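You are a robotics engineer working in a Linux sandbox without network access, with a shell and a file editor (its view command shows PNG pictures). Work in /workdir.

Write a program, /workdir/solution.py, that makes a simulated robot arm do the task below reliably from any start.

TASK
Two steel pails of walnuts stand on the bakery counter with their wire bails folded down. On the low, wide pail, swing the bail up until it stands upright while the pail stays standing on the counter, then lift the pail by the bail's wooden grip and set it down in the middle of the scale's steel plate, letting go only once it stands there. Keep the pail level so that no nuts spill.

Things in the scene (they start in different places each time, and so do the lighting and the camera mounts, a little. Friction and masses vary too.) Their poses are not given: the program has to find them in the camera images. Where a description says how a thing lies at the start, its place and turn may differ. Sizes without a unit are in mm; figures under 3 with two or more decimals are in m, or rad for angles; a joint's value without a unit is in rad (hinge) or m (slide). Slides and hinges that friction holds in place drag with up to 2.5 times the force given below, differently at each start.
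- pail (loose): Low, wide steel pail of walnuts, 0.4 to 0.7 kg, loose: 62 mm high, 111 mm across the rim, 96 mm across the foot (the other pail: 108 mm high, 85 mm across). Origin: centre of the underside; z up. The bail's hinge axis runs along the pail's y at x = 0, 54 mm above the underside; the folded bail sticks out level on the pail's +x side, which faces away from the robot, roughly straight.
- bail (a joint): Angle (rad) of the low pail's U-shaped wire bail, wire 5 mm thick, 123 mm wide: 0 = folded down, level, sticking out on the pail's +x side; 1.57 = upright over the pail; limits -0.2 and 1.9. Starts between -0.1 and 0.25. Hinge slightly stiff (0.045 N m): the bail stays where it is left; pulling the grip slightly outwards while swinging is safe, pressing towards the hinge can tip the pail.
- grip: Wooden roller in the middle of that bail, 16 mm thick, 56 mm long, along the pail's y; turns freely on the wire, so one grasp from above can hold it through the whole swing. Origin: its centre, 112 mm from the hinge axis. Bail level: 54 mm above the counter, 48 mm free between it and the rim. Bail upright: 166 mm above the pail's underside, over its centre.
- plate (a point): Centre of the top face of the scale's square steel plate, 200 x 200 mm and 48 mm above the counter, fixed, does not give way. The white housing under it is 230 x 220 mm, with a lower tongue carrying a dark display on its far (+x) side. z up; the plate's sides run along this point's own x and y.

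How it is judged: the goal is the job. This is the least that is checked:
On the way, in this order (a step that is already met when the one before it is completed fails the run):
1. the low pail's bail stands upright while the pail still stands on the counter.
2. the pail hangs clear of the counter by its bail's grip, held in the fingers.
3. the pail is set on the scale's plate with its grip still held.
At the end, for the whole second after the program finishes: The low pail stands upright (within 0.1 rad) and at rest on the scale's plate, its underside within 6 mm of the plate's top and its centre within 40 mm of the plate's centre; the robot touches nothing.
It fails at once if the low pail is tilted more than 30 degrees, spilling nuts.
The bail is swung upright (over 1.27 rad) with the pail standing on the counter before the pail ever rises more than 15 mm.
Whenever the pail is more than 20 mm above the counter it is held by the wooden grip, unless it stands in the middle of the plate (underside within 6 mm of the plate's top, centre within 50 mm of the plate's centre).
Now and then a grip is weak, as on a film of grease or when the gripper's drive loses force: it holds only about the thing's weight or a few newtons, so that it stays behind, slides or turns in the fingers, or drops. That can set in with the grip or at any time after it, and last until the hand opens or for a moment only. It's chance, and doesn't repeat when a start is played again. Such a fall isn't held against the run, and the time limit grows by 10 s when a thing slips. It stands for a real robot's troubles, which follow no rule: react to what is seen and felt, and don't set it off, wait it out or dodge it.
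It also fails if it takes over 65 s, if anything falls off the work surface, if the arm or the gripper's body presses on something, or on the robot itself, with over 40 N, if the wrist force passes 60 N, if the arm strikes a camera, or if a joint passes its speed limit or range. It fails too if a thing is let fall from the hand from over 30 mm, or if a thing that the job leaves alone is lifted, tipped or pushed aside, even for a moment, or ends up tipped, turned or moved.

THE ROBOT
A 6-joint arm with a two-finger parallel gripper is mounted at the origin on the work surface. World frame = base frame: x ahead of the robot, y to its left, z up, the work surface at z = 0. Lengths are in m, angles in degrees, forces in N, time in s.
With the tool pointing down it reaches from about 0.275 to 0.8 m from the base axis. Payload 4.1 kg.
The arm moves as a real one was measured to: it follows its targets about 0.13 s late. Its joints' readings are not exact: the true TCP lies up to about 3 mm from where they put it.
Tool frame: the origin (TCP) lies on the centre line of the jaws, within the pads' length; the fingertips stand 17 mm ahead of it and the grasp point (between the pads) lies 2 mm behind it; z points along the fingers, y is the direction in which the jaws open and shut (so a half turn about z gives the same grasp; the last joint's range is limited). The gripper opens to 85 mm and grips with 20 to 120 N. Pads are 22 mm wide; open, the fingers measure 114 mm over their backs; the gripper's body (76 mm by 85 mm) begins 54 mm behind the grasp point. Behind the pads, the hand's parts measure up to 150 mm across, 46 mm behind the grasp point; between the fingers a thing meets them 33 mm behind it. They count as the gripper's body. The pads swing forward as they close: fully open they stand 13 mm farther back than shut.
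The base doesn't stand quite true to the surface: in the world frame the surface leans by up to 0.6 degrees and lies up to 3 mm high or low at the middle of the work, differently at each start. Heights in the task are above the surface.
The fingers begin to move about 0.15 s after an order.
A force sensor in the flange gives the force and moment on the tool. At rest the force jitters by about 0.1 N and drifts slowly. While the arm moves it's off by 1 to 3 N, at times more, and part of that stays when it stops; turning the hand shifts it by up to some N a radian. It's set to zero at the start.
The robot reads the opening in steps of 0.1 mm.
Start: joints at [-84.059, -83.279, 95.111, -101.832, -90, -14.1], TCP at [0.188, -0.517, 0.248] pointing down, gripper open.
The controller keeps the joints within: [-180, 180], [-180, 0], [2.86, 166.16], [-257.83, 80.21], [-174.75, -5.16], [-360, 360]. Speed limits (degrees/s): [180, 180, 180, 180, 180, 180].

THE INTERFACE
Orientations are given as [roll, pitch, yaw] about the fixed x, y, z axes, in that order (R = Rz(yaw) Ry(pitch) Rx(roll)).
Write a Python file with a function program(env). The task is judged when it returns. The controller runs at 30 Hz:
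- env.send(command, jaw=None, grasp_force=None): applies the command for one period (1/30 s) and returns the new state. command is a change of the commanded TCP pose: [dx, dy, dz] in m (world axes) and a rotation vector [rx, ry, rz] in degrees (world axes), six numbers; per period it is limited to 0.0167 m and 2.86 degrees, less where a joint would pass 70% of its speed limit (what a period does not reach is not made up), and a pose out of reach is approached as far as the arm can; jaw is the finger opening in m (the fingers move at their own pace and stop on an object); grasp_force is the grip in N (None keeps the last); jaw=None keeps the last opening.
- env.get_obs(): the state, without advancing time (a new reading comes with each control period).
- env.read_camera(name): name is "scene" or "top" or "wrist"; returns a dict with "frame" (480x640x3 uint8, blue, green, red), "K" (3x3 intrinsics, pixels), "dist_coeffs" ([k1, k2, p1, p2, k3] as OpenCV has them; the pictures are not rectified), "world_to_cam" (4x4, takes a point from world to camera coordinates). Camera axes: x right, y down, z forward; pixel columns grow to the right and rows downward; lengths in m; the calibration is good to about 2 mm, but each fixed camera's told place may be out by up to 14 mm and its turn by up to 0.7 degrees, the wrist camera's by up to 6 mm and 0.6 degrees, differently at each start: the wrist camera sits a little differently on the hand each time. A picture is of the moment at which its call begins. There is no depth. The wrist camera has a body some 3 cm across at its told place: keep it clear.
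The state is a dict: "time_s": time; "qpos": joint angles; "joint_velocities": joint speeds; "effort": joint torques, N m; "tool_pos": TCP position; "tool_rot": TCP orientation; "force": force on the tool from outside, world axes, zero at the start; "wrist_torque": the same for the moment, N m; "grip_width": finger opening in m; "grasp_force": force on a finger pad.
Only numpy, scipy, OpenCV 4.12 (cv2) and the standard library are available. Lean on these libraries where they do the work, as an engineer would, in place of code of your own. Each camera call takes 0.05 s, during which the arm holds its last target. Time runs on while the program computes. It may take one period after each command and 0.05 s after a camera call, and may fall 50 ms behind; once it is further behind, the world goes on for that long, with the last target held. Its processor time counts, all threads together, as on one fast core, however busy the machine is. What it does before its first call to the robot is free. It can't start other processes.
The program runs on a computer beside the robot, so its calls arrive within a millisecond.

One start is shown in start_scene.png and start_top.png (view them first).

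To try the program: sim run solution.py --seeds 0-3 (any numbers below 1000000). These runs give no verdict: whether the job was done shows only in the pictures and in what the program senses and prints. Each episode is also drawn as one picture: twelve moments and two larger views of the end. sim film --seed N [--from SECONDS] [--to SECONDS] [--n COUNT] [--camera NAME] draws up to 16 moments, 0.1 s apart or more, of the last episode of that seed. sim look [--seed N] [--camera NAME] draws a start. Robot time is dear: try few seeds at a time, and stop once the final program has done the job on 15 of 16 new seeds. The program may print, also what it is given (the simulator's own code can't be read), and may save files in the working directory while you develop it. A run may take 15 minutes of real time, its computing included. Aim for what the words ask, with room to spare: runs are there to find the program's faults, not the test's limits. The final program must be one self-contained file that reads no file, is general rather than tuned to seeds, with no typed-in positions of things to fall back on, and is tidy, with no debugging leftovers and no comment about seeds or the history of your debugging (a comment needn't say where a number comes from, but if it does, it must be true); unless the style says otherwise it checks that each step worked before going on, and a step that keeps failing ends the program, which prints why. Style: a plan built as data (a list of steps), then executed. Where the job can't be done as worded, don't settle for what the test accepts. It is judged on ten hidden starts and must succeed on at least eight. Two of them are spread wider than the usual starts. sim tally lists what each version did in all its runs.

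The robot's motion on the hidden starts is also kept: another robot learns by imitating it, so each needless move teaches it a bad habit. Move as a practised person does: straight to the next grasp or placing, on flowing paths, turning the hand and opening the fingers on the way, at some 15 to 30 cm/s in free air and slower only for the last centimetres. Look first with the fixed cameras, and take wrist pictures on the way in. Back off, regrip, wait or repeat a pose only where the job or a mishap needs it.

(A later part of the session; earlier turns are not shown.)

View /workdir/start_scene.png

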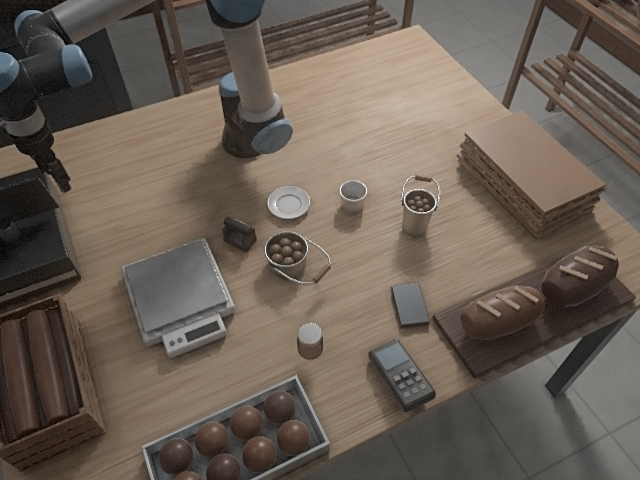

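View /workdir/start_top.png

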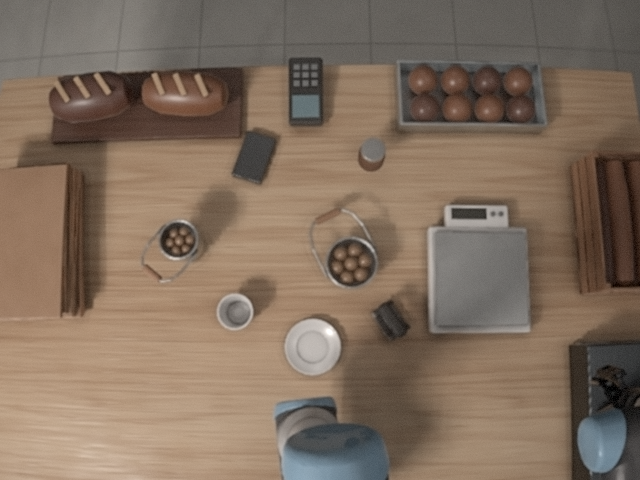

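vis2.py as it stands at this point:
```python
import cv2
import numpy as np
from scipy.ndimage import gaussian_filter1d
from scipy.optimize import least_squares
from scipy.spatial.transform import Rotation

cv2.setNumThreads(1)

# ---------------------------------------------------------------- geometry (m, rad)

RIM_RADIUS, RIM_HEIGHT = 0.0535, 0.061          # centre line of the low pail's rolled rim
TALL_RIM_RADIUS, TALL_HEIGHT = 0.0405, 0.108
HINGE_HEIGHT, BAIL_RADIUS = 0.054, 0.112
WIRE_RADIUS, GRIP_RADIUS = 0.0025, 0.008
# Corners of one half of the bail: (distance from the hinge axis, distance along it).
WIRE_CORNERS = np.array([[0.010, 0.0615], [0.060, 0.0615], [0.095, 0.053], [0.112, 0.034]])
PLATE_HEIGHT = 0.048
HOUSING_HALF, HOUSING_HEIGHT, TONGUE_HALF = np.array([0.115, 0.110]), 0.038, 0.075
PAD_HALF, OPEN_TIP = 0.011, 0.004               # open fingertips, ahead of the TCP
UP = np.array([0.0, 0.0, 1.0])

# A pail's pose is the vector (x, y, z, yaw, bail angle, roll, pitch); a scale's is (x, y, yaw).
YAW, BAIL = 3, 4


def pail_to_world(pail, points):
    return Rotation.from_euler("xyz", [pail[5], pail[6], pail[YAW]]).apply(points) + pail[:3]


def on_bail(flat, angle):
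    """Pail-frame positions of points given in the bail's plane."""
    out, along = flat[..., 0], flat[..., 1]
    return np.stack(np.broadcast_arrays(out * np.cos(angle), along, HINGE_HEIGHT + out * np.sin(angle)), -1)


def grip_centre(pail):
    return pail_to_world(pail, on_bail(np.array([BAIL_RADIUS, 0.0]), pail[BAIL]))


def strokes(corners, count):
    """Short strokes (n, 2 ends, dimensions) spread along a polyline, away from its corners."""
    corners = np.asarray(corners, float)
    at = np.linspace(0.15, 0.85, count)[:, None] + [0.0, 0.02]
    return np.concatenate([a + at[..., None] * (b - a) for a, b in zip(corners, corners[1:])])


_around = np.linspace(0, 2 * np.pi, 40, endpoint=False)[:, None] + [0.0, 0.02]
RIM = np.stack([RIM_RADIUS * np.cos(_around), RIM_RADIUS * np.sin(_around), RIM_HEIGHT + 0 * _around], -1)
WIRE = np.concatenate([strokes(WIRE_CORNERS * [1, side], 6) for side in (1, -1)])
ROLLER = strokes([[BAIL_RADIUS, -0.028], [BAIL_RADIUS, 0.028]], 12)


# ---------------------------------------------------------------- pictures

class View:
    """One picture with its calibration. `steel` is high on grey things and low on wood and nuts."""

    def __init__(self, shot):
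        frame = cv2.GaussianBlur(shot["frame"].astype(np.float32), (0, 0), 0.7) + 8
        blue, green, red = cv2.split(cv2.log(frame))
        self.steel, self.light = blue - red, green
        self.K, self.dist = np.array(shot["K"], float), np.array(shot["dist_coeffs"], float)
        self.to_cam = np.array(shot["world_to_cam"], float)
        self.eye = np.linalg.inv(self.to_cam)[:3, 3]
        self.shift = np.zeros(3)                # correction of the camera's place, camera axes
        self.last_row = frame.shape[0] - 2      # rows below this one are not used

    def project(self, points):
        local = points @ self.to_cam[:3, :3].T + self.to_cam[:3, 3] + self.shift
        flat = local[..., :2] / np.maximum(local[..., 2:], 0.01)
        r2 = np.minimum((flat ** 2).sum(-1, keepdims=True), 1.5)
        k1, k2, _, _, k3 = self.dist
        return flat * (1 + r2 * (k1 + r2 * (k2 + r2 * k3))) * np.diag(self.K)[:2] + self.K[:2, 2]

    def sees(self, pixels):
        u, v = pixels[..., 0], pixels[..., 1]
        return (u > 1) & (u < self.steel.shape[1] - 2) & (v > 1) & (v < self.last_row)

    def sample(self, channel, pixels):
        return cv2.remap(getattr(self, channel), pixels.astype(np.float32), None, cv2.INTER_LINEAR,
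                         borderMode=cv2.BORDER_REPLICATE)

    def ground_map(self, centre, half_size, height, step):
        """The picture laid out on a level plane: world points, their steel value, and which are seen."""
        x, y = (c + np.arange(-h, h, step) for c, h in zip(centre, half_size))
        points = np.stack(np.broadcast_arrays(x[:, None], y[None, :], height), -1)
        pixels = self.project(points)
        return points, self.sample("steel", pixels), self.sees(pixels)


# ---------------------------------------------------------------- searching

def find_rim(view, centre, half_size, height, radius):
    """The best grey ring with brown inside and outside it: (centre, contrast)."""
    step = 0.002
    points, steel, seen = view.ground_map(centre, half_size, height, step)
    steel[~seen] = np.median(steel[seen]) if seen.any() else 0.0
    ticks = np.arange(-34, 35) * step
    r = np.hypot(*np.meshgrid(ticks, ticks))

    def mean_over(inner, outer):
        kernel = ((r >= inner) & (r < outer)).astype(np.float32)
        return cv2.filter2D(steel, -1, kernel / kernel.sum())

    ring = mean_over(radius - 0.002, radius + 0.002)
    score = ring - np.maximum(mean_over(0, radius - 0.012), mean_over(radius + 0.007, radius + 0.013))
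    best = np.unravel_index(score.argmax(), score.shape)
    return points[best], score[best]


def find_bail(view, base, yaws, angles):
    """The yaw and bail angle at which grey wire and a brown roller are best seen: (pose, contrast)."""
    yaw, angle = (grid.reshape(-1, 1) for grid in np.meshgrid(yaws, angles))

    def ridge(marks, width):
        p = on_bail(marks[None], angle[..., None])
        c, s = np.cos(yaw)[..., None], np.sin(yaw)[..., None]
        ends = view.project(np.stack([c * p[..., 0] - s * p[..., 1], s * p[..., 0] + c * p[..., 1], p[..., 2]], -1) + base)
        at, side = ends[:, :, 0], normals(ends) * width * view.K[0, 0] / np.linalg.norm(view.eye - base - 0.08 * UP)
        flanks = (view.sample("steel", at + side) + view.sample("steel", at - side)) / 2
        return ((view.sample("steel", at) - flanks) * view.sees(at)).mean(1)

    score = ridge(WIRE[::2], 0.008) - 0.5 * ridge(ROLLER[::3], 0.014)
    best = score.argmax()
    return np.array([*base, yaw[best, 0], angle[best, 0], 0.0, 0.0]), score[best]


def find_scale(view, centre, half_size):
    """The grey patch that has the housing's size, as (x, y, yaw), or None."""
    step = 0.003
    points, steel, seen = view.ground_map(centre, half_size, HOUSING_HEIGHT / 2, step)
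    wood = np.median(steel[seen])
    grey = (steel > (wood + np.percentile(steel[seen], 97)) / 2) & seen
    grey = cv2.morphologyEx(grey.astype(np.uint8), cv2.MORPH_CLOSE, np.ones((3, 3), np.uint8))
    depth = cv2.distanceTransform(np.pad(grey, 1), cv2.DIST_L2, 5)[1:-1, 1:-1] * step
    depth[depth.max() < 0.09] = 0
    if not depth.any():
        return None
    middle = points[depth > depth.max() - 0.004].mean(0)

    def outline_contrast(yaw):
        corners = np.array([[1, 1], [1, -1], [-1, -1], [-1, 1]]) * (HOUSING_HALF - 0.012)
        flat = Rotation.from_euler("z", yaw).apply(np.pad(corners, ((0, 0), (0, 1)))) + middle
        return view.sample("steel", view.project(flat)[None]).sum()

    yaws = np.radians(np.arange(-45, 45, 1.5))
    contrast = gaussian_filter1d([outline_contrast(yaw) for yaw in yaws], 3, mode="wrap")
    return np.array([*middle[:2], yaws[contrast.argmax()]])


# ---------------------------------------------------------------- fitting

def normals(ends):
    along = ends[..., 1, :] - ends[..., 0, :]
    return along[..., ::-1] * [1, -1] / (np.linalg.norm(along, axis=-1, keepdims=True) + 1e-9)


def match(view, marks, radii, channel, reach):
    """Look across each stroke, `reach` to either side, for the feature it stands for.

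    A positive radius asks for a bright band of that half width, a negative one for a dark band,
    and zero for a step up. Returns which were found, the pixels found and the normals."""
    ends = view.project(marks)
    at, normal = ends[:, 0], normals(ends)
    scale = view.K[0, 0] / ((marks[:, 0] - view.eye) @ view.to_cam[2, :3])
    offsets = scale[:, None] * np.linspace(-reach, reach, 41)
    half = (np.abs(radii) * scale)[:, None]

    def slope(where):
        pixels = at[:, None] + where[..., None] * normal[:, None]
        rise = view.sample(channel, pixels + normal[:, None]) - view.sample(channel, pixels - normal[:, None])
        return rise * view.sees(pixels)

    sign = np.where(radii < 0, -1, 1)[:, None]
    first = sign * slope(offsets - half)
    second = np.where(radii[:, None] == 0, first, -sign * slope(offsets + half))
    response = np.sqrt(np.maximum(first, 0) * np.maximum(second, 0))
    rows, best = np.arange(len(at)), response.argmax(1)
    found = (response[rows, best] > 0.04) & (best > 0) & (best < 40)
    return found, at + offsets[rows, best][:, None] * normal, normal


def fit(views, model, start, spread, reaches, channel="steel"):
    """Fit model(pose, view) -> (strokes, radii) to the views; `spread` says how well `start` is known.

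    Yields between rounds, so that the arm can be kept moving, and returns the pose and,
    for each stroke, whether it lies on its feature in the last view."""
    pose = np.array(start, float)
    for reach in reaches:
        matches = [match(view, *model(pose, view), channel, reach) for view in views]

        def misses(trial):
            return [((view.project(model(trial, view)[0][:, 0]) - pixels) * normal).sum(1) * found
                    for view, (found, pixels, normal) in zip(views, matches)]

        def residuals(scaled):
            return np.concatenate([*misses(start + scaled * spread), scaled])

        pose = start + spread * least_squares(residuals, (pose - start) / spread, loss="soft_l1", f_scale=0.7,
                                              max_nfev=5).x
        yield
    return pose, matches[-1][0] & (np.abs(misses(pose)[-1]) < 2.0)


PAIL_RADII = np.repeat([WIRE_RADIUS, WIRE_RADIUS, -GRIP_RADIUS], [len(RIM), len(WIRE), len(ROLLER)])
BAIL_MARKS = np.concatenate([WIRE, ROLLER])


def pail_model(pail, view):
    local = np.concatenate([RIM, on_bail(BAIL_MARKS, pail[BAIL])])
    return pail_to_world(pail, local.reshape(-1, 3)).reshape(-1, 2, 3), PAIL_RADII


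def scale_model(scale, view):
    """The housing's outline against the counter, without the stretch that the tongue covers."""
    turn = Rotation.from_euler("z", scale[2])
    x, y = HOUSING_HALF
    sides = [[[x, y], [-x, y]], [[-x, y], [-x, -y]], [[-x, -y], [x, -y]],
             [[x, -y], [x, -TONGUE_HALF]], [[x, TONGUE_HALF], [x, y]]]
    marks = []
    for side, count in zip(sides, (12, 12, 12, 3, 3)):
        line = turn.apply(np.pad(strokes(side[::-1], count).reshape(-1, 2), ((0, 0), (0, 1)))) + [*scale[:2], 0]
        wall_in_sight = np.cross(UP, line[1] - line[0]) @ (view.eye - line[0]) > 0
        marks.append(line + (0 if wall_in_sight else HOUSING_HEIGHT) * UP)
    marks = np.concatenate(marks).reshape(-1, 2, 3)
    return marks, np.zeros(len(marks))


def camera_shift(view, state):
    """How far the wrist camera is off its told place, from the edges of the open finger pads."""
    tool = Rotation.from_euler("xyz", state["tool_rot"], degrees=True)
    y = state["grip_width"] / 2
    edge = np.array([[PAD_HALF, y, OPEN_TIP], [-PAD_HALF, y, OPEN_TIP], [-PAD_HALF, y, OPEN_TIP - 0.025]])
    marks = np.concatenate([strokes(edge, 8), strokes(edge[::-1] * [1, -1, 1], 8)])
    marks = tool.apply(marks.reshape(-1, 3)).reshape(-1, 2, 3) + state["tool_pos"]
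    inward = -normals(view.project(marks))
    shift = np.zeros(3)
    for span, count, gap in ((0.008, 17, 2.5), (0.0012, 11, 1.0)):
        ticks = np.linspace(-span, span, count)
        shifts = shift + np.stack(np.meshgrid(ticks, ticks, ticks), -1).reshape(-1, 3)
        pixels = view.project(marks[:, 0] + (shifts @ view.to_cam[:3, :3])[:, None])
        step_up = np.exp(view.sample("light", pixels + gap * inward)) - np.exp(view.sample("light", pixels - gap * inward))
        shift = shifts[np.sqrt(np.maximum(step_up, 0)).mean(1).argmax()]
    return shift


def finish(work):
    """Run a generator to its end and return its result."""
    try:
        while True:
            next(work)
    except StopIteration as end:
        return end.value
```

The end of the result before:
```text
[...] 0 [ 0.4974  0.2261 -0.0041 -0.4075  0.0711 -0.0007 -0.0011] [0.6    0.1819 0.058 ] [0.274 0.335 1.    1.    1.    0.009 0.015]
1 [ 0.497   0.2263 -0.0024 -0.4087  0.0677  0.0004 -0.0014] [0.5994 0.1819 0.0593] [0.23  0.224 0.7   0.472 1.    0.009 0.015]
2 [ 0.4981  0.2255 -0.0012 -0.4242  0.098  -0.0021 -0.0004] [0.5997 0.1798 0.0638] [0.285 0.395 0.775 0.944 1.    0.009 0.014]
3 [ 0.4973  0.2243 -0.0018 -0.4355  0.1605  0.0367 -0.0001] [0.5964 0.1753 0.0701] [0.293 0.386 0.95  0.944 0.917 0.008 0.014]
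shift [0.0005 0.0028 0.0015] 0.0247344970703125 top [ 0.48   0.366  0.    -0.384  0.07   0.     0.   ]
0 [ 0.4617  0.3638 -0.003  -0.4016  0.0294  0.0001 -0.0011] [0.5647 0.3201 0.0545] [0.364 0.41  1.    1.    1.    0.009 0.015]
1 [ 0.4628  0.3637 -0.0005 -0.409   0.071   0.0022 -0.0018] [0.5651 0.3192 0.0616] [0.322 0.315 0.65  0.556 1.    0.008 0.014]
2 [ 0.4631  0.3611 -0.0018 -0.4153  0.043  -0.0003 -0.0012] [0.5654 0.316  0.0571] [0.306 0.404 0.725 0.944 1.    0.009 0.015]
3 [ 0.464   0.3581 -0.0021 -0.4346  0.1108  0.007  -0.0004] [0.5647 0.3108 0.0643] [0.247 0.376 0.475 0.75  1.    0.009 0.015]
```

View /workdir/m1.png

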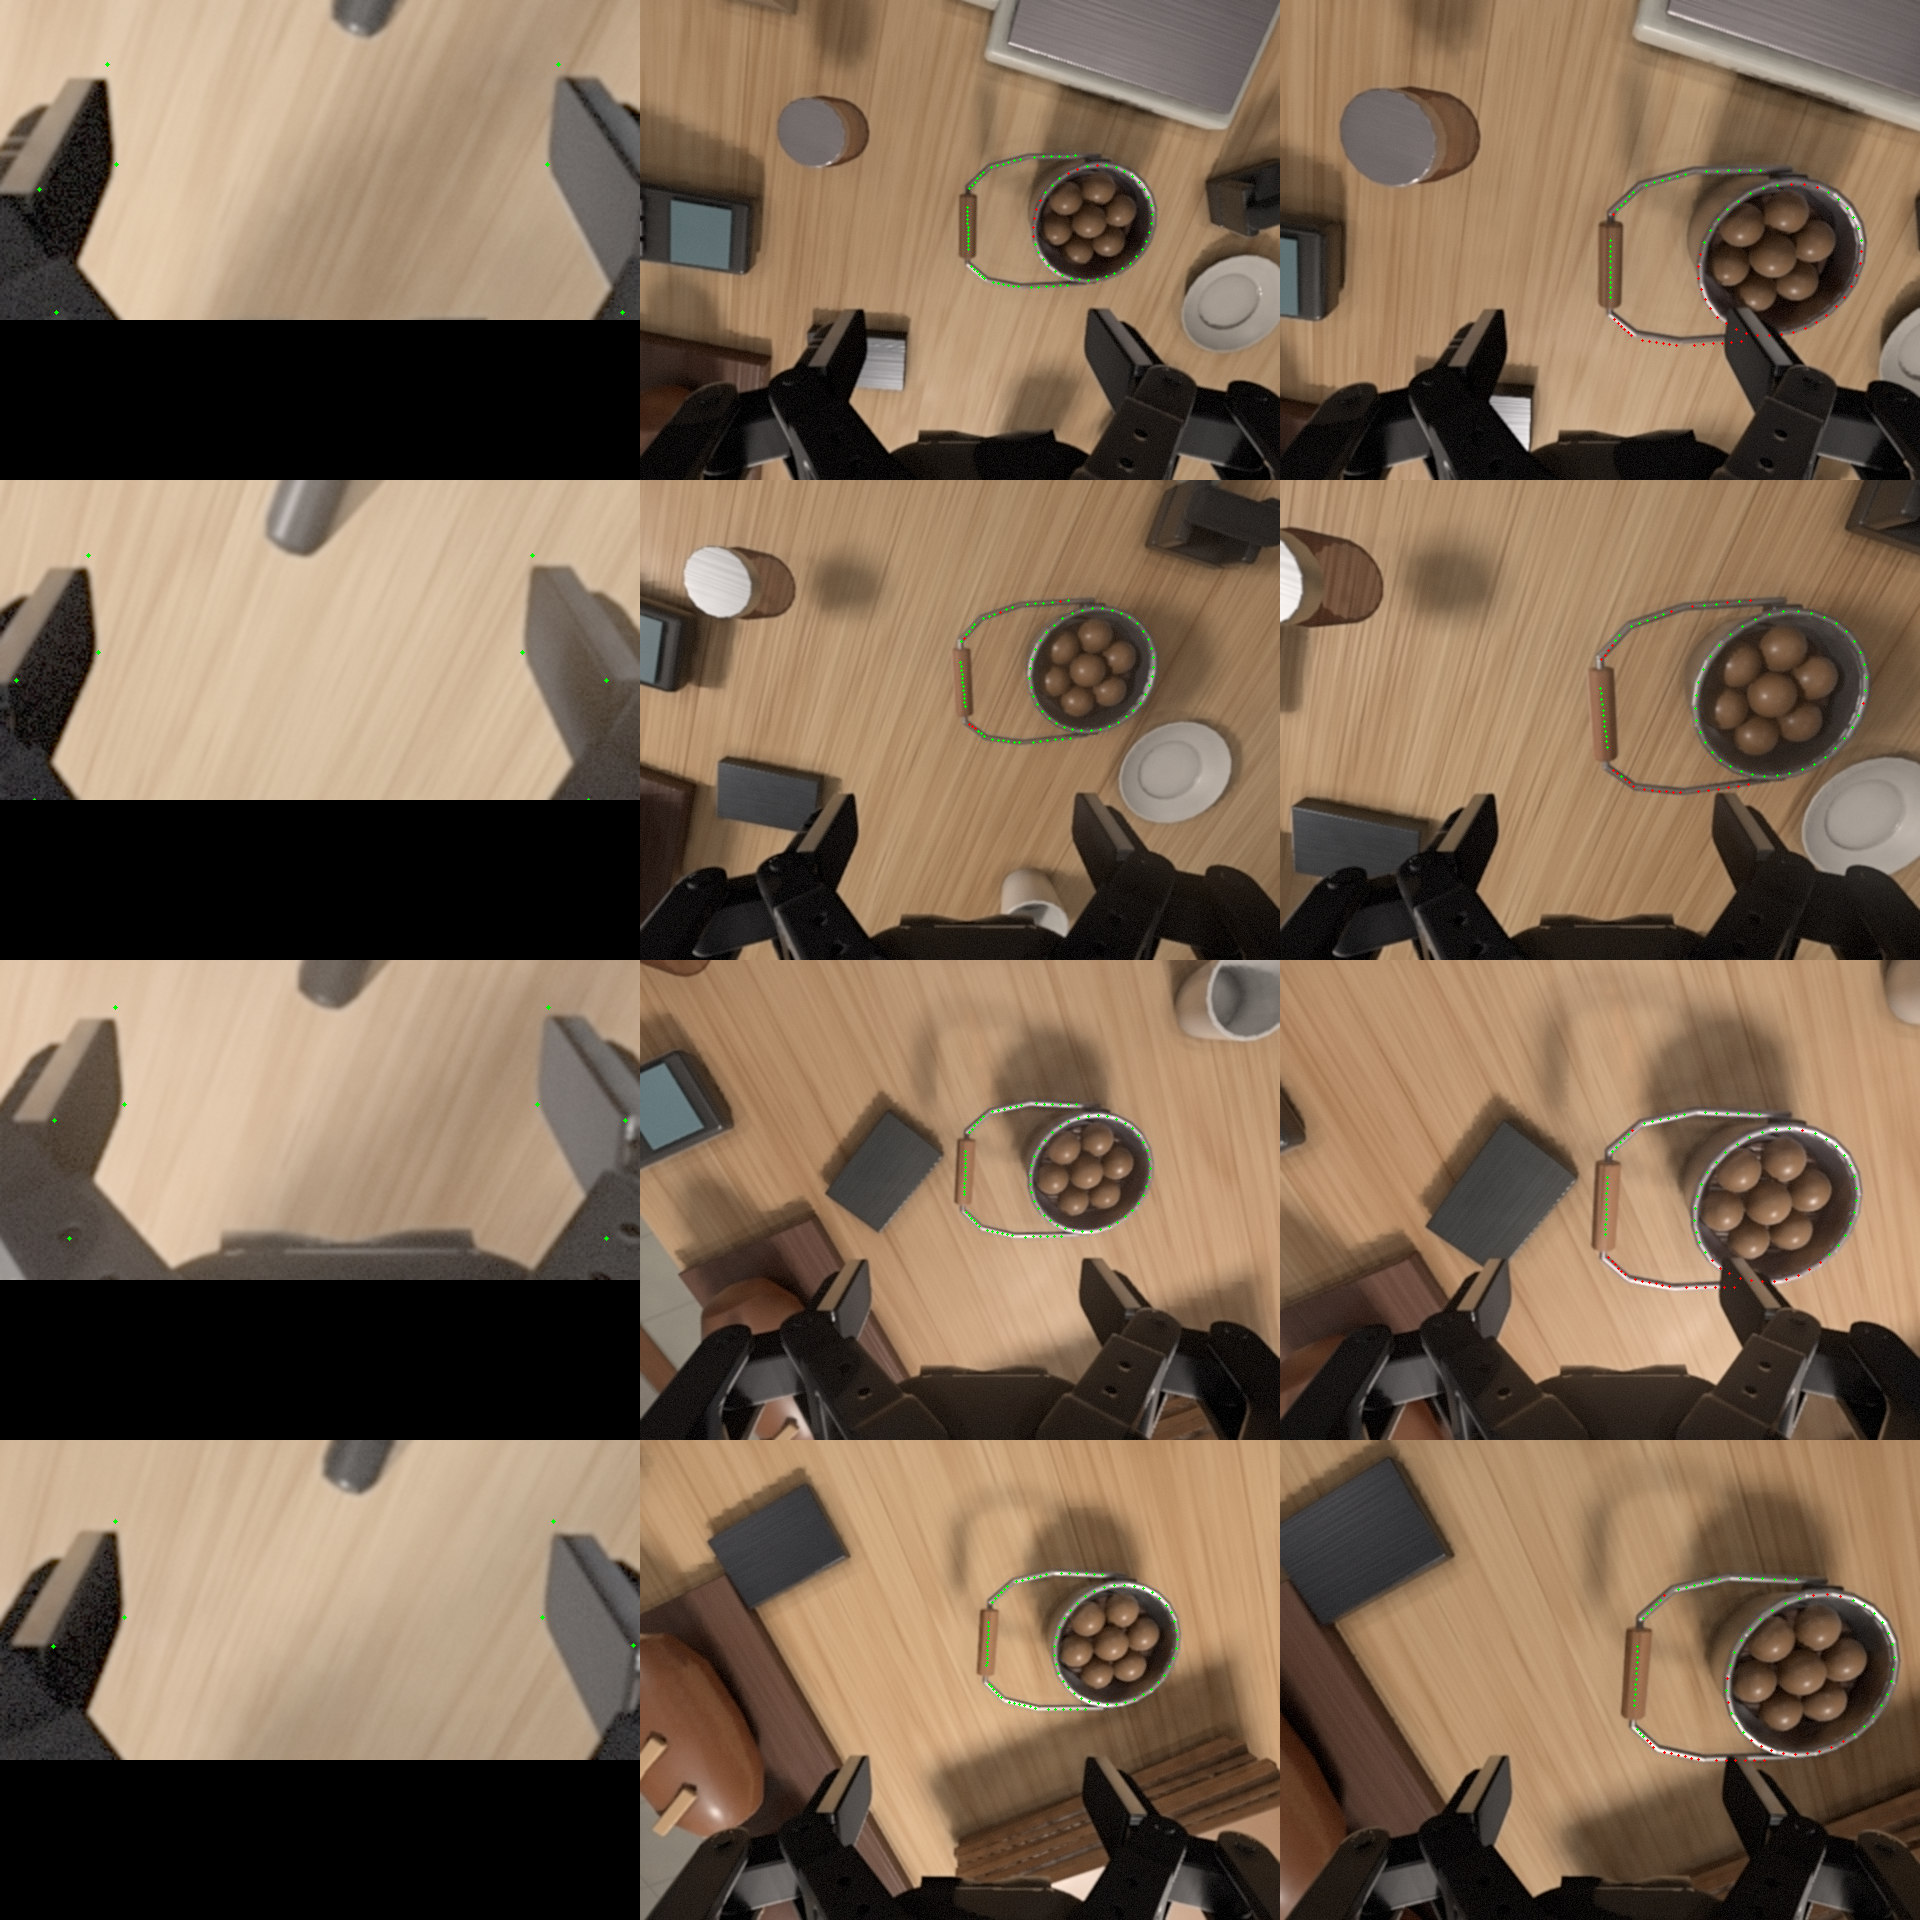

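```bash
cd /workdir; cat > ba.py <<'E'
from vis2 import *
import vis2,pickle,glob,time
np.set_printoptions(precision=4,suppress=True,linewidth=150)
D=[pickle.load(open(f,'rb')) for f in sorted(glob.glob('d/c_*'))]
S=[];P=[]
for d in D:
    sh=camera_shift(View(d['wrist']),d['obs']);V=[]
    for o,c in d['w']:
        v=View(c);v.shift=sh;v.last_row=300;v.T0=v.to_cam.copy();V.append(v)
    v=V[0]
    p,s=find_rim(v,d['pail'][:2],(.11,.11),RIM_HEIGHT,RIM_RADIUS)
    pl,s3=find_bail(v,p*[1,1,0],d['pail'][3]+np.radians(np.arange(-10,11,2)),np.arange(-.2,.4,.05))
    pl,ok=finish(fit(V,pail_model,pl,np.array([.01,.01,.005,.1,.2,.003,.003]),(.006,.003)))
    S.append(V);P.append(np.r_[pl,sh,0,0,0])
shape=np.array([.0535,.061,.06,.0615,.095,.053,.034,.112])
def model(pl,s):
    W=np.array([[.01,s[3]],[s[2],s[3]],[s[4],s[5]],[s[7],s[6]]])
    B=np.concatenate([strokes(W*[1,k],6) for k in (1,-1)]+[strokes([[s[7],-.028],[s[7],.028]],12)])
    rim=RIM*[s[0]/.0535,s[0]/.0535,s[1]/.061]
    return pail_to_world(pl,np.concatenate([rim,on_bail(B,pl[4])]).reshape(-1,3)).reshape(-1,2,3)
def setv(V,p):
    for v in V:
        v.shift=p[7:10];v.to_cam=v.T0.copy();v.to_cam[:3]=Rotation.from_rotvec(p[10:13]).as_matrix()@v.T0[:3]
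x=np.r_[shape,np.concatenate(P)];x0=x.copy()
sp=np.r_[[.01]*7,1e-5,np.tile([1,1,1,1,1,.005,.005,.005,.005,.0003,.005,.005,.005],len(D))]
for reach in (.006,.004,.003,.002):
    M=[]
    for i,V in enumerate(S):
        p=x[8+13*i:21+13*i];setv(V,p);M.append([match(v,model(p,x),PAIL_RADII,'steel',reach) for v in V])
    def res(x):
        r=[]
        for i,V in enumerate(S):
            p=x[8+13*i:21+13*i];setv(V,p);m=model(p,x)[:,0]
            r+=[((v.project(m)-px)*n).sum(1)*f for v,(f,px,n) in zip(V,M[i])]
        return np.r_[np.concatenate(r),(x-x0)/sp]
    s=least_squares(res,x,loss='soft_l1',f_scale=.5,x_scale=np.minimum(sp,.01));x=s.x
    print(np.sqrt(np.mean(s.fun**2)),x[:8]*1000)
out=[]
for i,d in enumerate(D):
    p=x[8+13*i:21+13*i];print(p,P[i][7:10],grip_centre(p))
    v=View(d['wrist']);v.T0=v.to_cam.copy();setv([v],p);o=d['obs'];Rt=Rotation.from_euler('xyz',o['tool_rot'],degrees=True)
    Q=np.array([[x_,y,zz] for x_ in(-.011,.011) for y in (-.0427,.0427) for zz in (.004,-.0335)])
    im=cv2.resize((255*(d['wrist']['frame'][280:430,180:500]/255)**.6).astype(np.uint8),None,fx=3,fy=3,interpolation=cv2.INTER_CUBIC)
    for u in v.project(Rt.apply(Q)+o['tool_pos']): cv2.circle(im,tuple(np.int32((u-[180,280]+.5)*3)),2,(0,255,0),-1)
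    out.append(im)
cv2.imwrite('m1.png',np.vstack([np.hstack(out[:2]),np.hstack(out[2:])]))
E
python3 ba.py
```

View /workdir/m1.png

```text
0.9820898233149765 [ 52.4172  61.4856  61.249   59.2127  93.8404  50.9503  34.7397 111.9989]
0.8675272628853309 [ 52.4873  60.7992  61.4322  59.1792  94.0717  50.9044  34.7457 111.9988]
0.8686165865882407 [ 52.4697  60.9696  61.4165  59.197   94.0012  50.9709  34.7225 111.9988]
0.8521103439041698 [ 52.4821  60.9336  61.4231  59.2051  94.027   50.9459  34.7142 111.9989]
[ 0.4841 -0.0766 -0.0039  0.2485  0.083  -0.0038 -0.0413 -0.0002 -0.0006 -0.003  -0.0025 -0.0023 -0.0029] [ 0.     -0.0012 -0.003 ] [ 0.5896 -0.0496  0.064 ]
[ 0.4383 -0.1083  0.0003  0.4359  0.1676 -0.0024 -0.0154 -0.0051  0.0007 -0.0005 -0.0045  0.0006 -0.0053] [-0.0042  0.0012 -0.0005] [ 0.5373 -0.062   0.0746]
[ 0.4986  0.224   0.0015 -0.4436  0.1555  0.0037 -0.0125 -0.0001 -0.0032  0.0033 -0.0034 -0.0004 -0.0108] [ 0.     -0.0035  0.0033] [0.5976 0.1766 0.0742]
[ 0.4656  0.3609  0.0014 -0.4243  0.1093  0.0144 -0.0273 -0.0005  0.0032  0.0015 -0.0008  0.0067  0.0009] [0.0005 0.0028 0.0015] [0.565  0.3149 0.0707]
```

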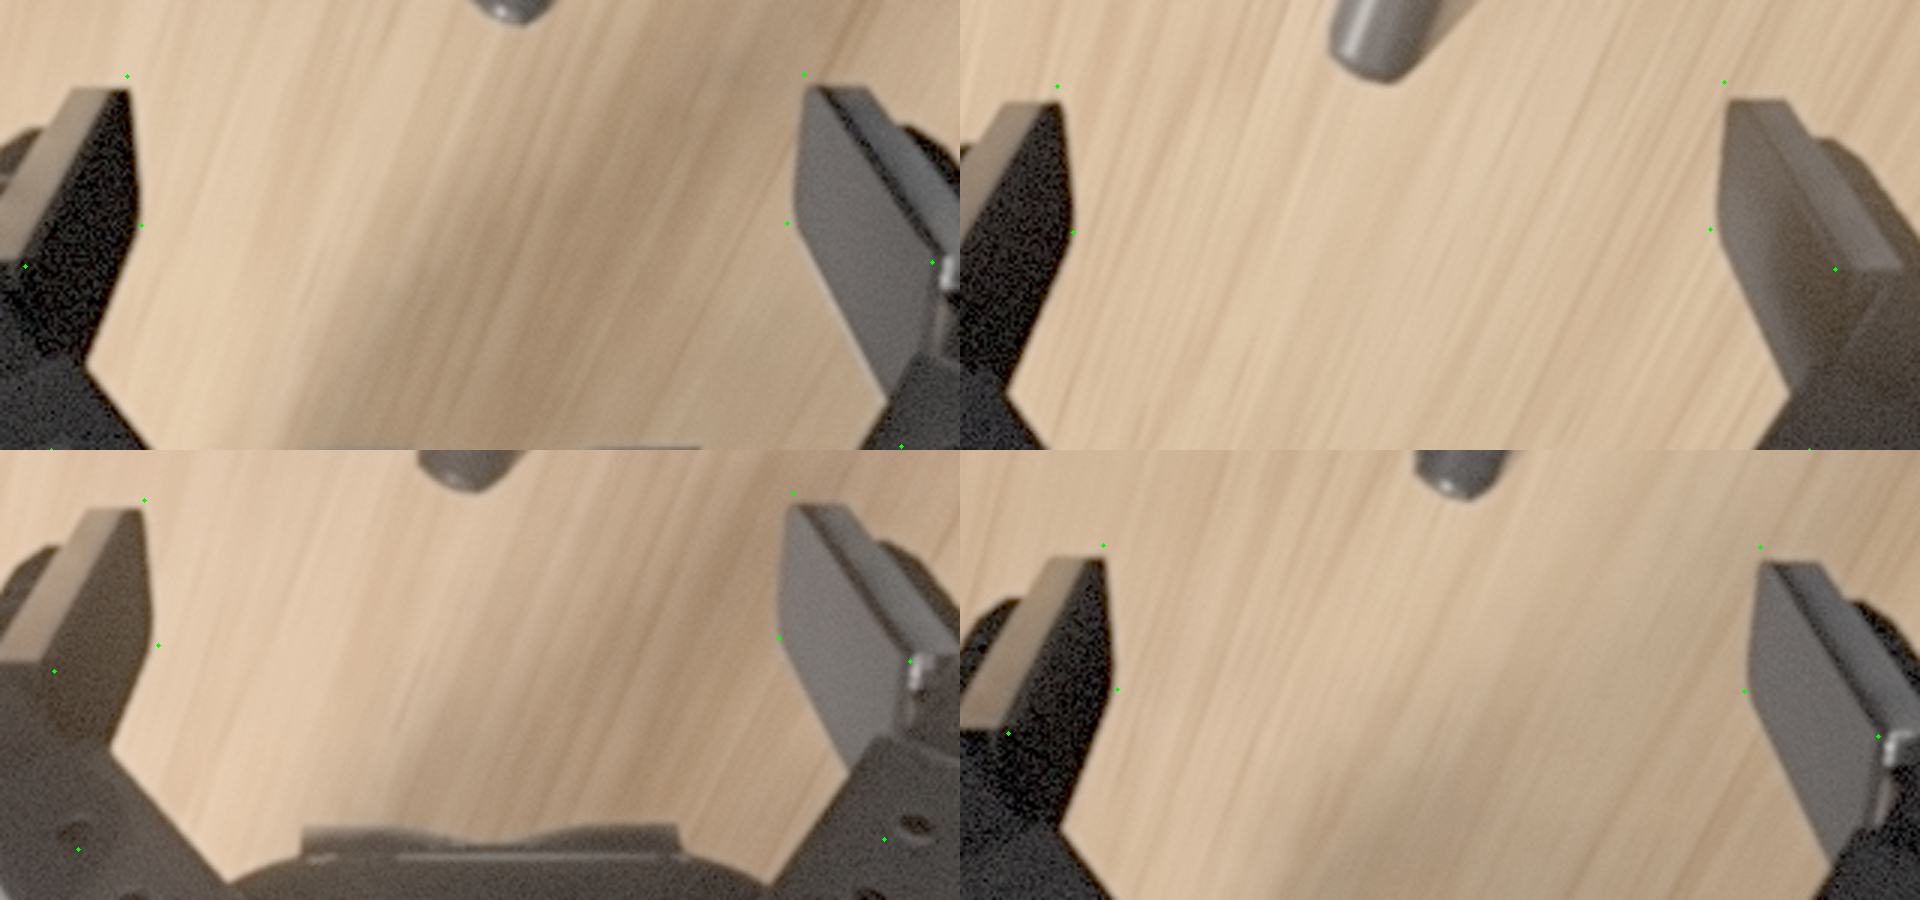

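```bash
cd /workdir; python3 - <<'E'
s=open('vis2.py').read()
s=s.replace("RIM_RADIUS, RIM_HEIGHT = 0.0535, 0.061 ","RIM_RADIUS, RIM_HEIGHT = 0.0525, 0.061 ")
s=s.replace("[[0.010, 0.0615], [0.060, 0.0615], [0.095, 0.053], [0.112, 0.034]]","[[0.010, 0.059], [0.0615, 0.059], [0.094, 0.051], [0.112, 0.035]]")
s=s.replace("        self.K, self.dist","""        k=np.exp(np.median(self.steel[::8,::8]))
        self.lin=(frame[...,0]-k*frame[...,2])/np.median(frame[::8,::8,0])
        self.mix=(frame[...,0]-k*frame[...,2])/cv2.blur(frame[...,0],(15,15))
        self.K, self.dist""")
s=s.replace("np.repeat([WIRE_RADIUS, WIRE_RADIUS,","np.repeat([0.003, WIRE_RADIUS,")
open('vis2.py','w').write(s)
s=open('ba.py').read()
s=s.replace("'steel',reach","CH,reach").replace("S=[];P=[]","import sys;CH=sys.argv[1];S=[];P=[]").replace("s[0]/.0535","s[0]/.0525")
s=s[:s.index('out=[]')]+'''
out=[]
for i,V in enumerate(S):
    p=x[8+13*i:21+13*i];print(p,P[i][7:10],grip_centre(p));setv(V,p)
    for k in (1,2):
        v=V[k];uv=v.project(model(p,x)[:,0]);c=np.int32((uv.max(0)+uv.min(0))/2)-[160,110];c=np.clip(c,0,[320,260])
        im=cv2.resize(D[i]['w'][k][1]['frame'][c[1]:c[1]+220,c[0]:c[0]+320],None,fx=3,fy=3,interpolation=cv2.INTER_CUBIC)
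        for u,m,f in zip(uv,M[i][k][1],M[i][k][0]):
            cv2.circle(im,tuple(np.int32((u-c+.5)*3)),2,(0,255,0),-1)
            if f: cv2.circle(im,tuple(np.int32((m-c+.5)*3)),2,(0,0,255),-1)
        out.append(im)
cv2.imwrite('m1.png',np.vstack([np.hstack(out[:2]),np.hstack(out[2:4]),np.hstack(out[6:])]))
'''
open('ba.py','w').write(s)
E
for c in steel lin mix; do echo $c; python3 ba.py $c | tail -5; done
```

View /workdir/m1.png

```text
steel
0.7559584182760651 [ 52.4773  60.913   61.1137  59.2058  93.9007  51.007   34.7198 111.9986]
[ 0.4839 -0.0765 -0.004   0.2463  0.0895 -0.0015 -0.0364 -0.0002 -0.0004 -0.003  -0.0019 -0.0022 -0.0039] [ 0.     -0.0012 -0.003 ] [ 0.5897 -0.0498  0.064 ]
[ 0.4377 -0.1082 -0.0001  0.4371  0.1821  0.0069 -0.0014 -0.0044  0.0009 -0.0005 -0.0048 -0.001  -0.0063] [-0.0042  0.0012 -0.0005] [ 0.5376 -0.062   0.0743]
[ 0.4987  0.224   0.0014 -0.4422  0.1575  0.0058 -0.0151 -0.0003 -0.0033  0.0033 -0.003  -0.0001 -0.009 ] [ 0.     -0.0035  0.0033] [0.5975 0.1767 0.0746]
[ 0.465   0.361   0.0014 -0.4248  0.123   0.0119 -0.0156 -0.0002  0.0032  0.0015 -0.001   0.0052  0.0005] [0.0005 0.0028 0.0015] [0.5649 0.3149 0.0708]
lin
0.9140813949800711 [ 53.0365  61.6075  61.3431  59.6297  94.2033  50.9632  34.8537 111.9993]
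[ 0.4834 -0.0761 -0.0053  0.2441  0.1091 -0.0009 -0.0288 -0.0005  0.     -0.003  -0.0008 -0.0012 -0.0006] [ 0.     -0.0012 -0.003 ] [ 0.5895 -0.0496  0.0641]
[ 0.4382 -0.1081 -0.0011  0.4406  0.1943  0.0059 -0.0079 -0.004   0.0019 -0.0005 -0.0009 -0.0032 -0.0023] [-0.0042  0.0012 -0.0005] [ 0.5372 -0.0618  0.0754]
[ 0.4986  0.2241  0.0003 -0.446   0.1709  0.     -0.0093 -0.0007 -0.0035  0.0033 -0.0043  0.0008 -0.0098] [ 0.     -0.0035  0.0033] [0.5975 0.1768 0.0744]
[ 0.4648  0.3606  0.0002 -0.424   0.1364  0.0022 -0.0139 -0.0006  0.0033  0.0015 -0.0007  0.0064  0.0015] [0.0005 0.0028 0.0015] [0.565  0.3152 0.071 ]
mix
0.9333008787534842 [ 52.9343  61.5605  61.0478  59.583   94.1214  50.9743  34.7724 111.9989]
[ 0.4836 -0.0764 -0.0056  0.2495  0.1103 -0.003  -0.0312 -0.0005  0.0003 -0.003   0.0005 -0.001  -0.0003] [ 0.     -0.0012 -0.003 ] [ 0.5894 -0.0492  0.0642]
[ 0.4381 -0.1083 -0.0009  0.442   0.1941  0.0061 -0.0064 -0.0038  0.0019 -0.0005 -0.0008 -0.0042 -0.001 ] [-0.0042  0.0012 -0.0005] [ 0.5372 -0.0619  0.0754]
[ 0.4988  0.2238  0.0003 -0.4456  0.169  -0.0012 -0.0141 -0.0005 -0.0037  0.0033 -0.005   0.0001 -0.0108] [ 0.     -0.0035  0.0033] [0.5976 0.1768 0.0747]
[ 0.4649  0.3607  0.0004 -0.422   0.1359  0.0048 -0.0135 -0.0001  0.0027  0.0015 -0.0026  0.0048  0.0008] [0.0005 0.0028 0.0015] [0.5651 0.3153 0.0711]
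```

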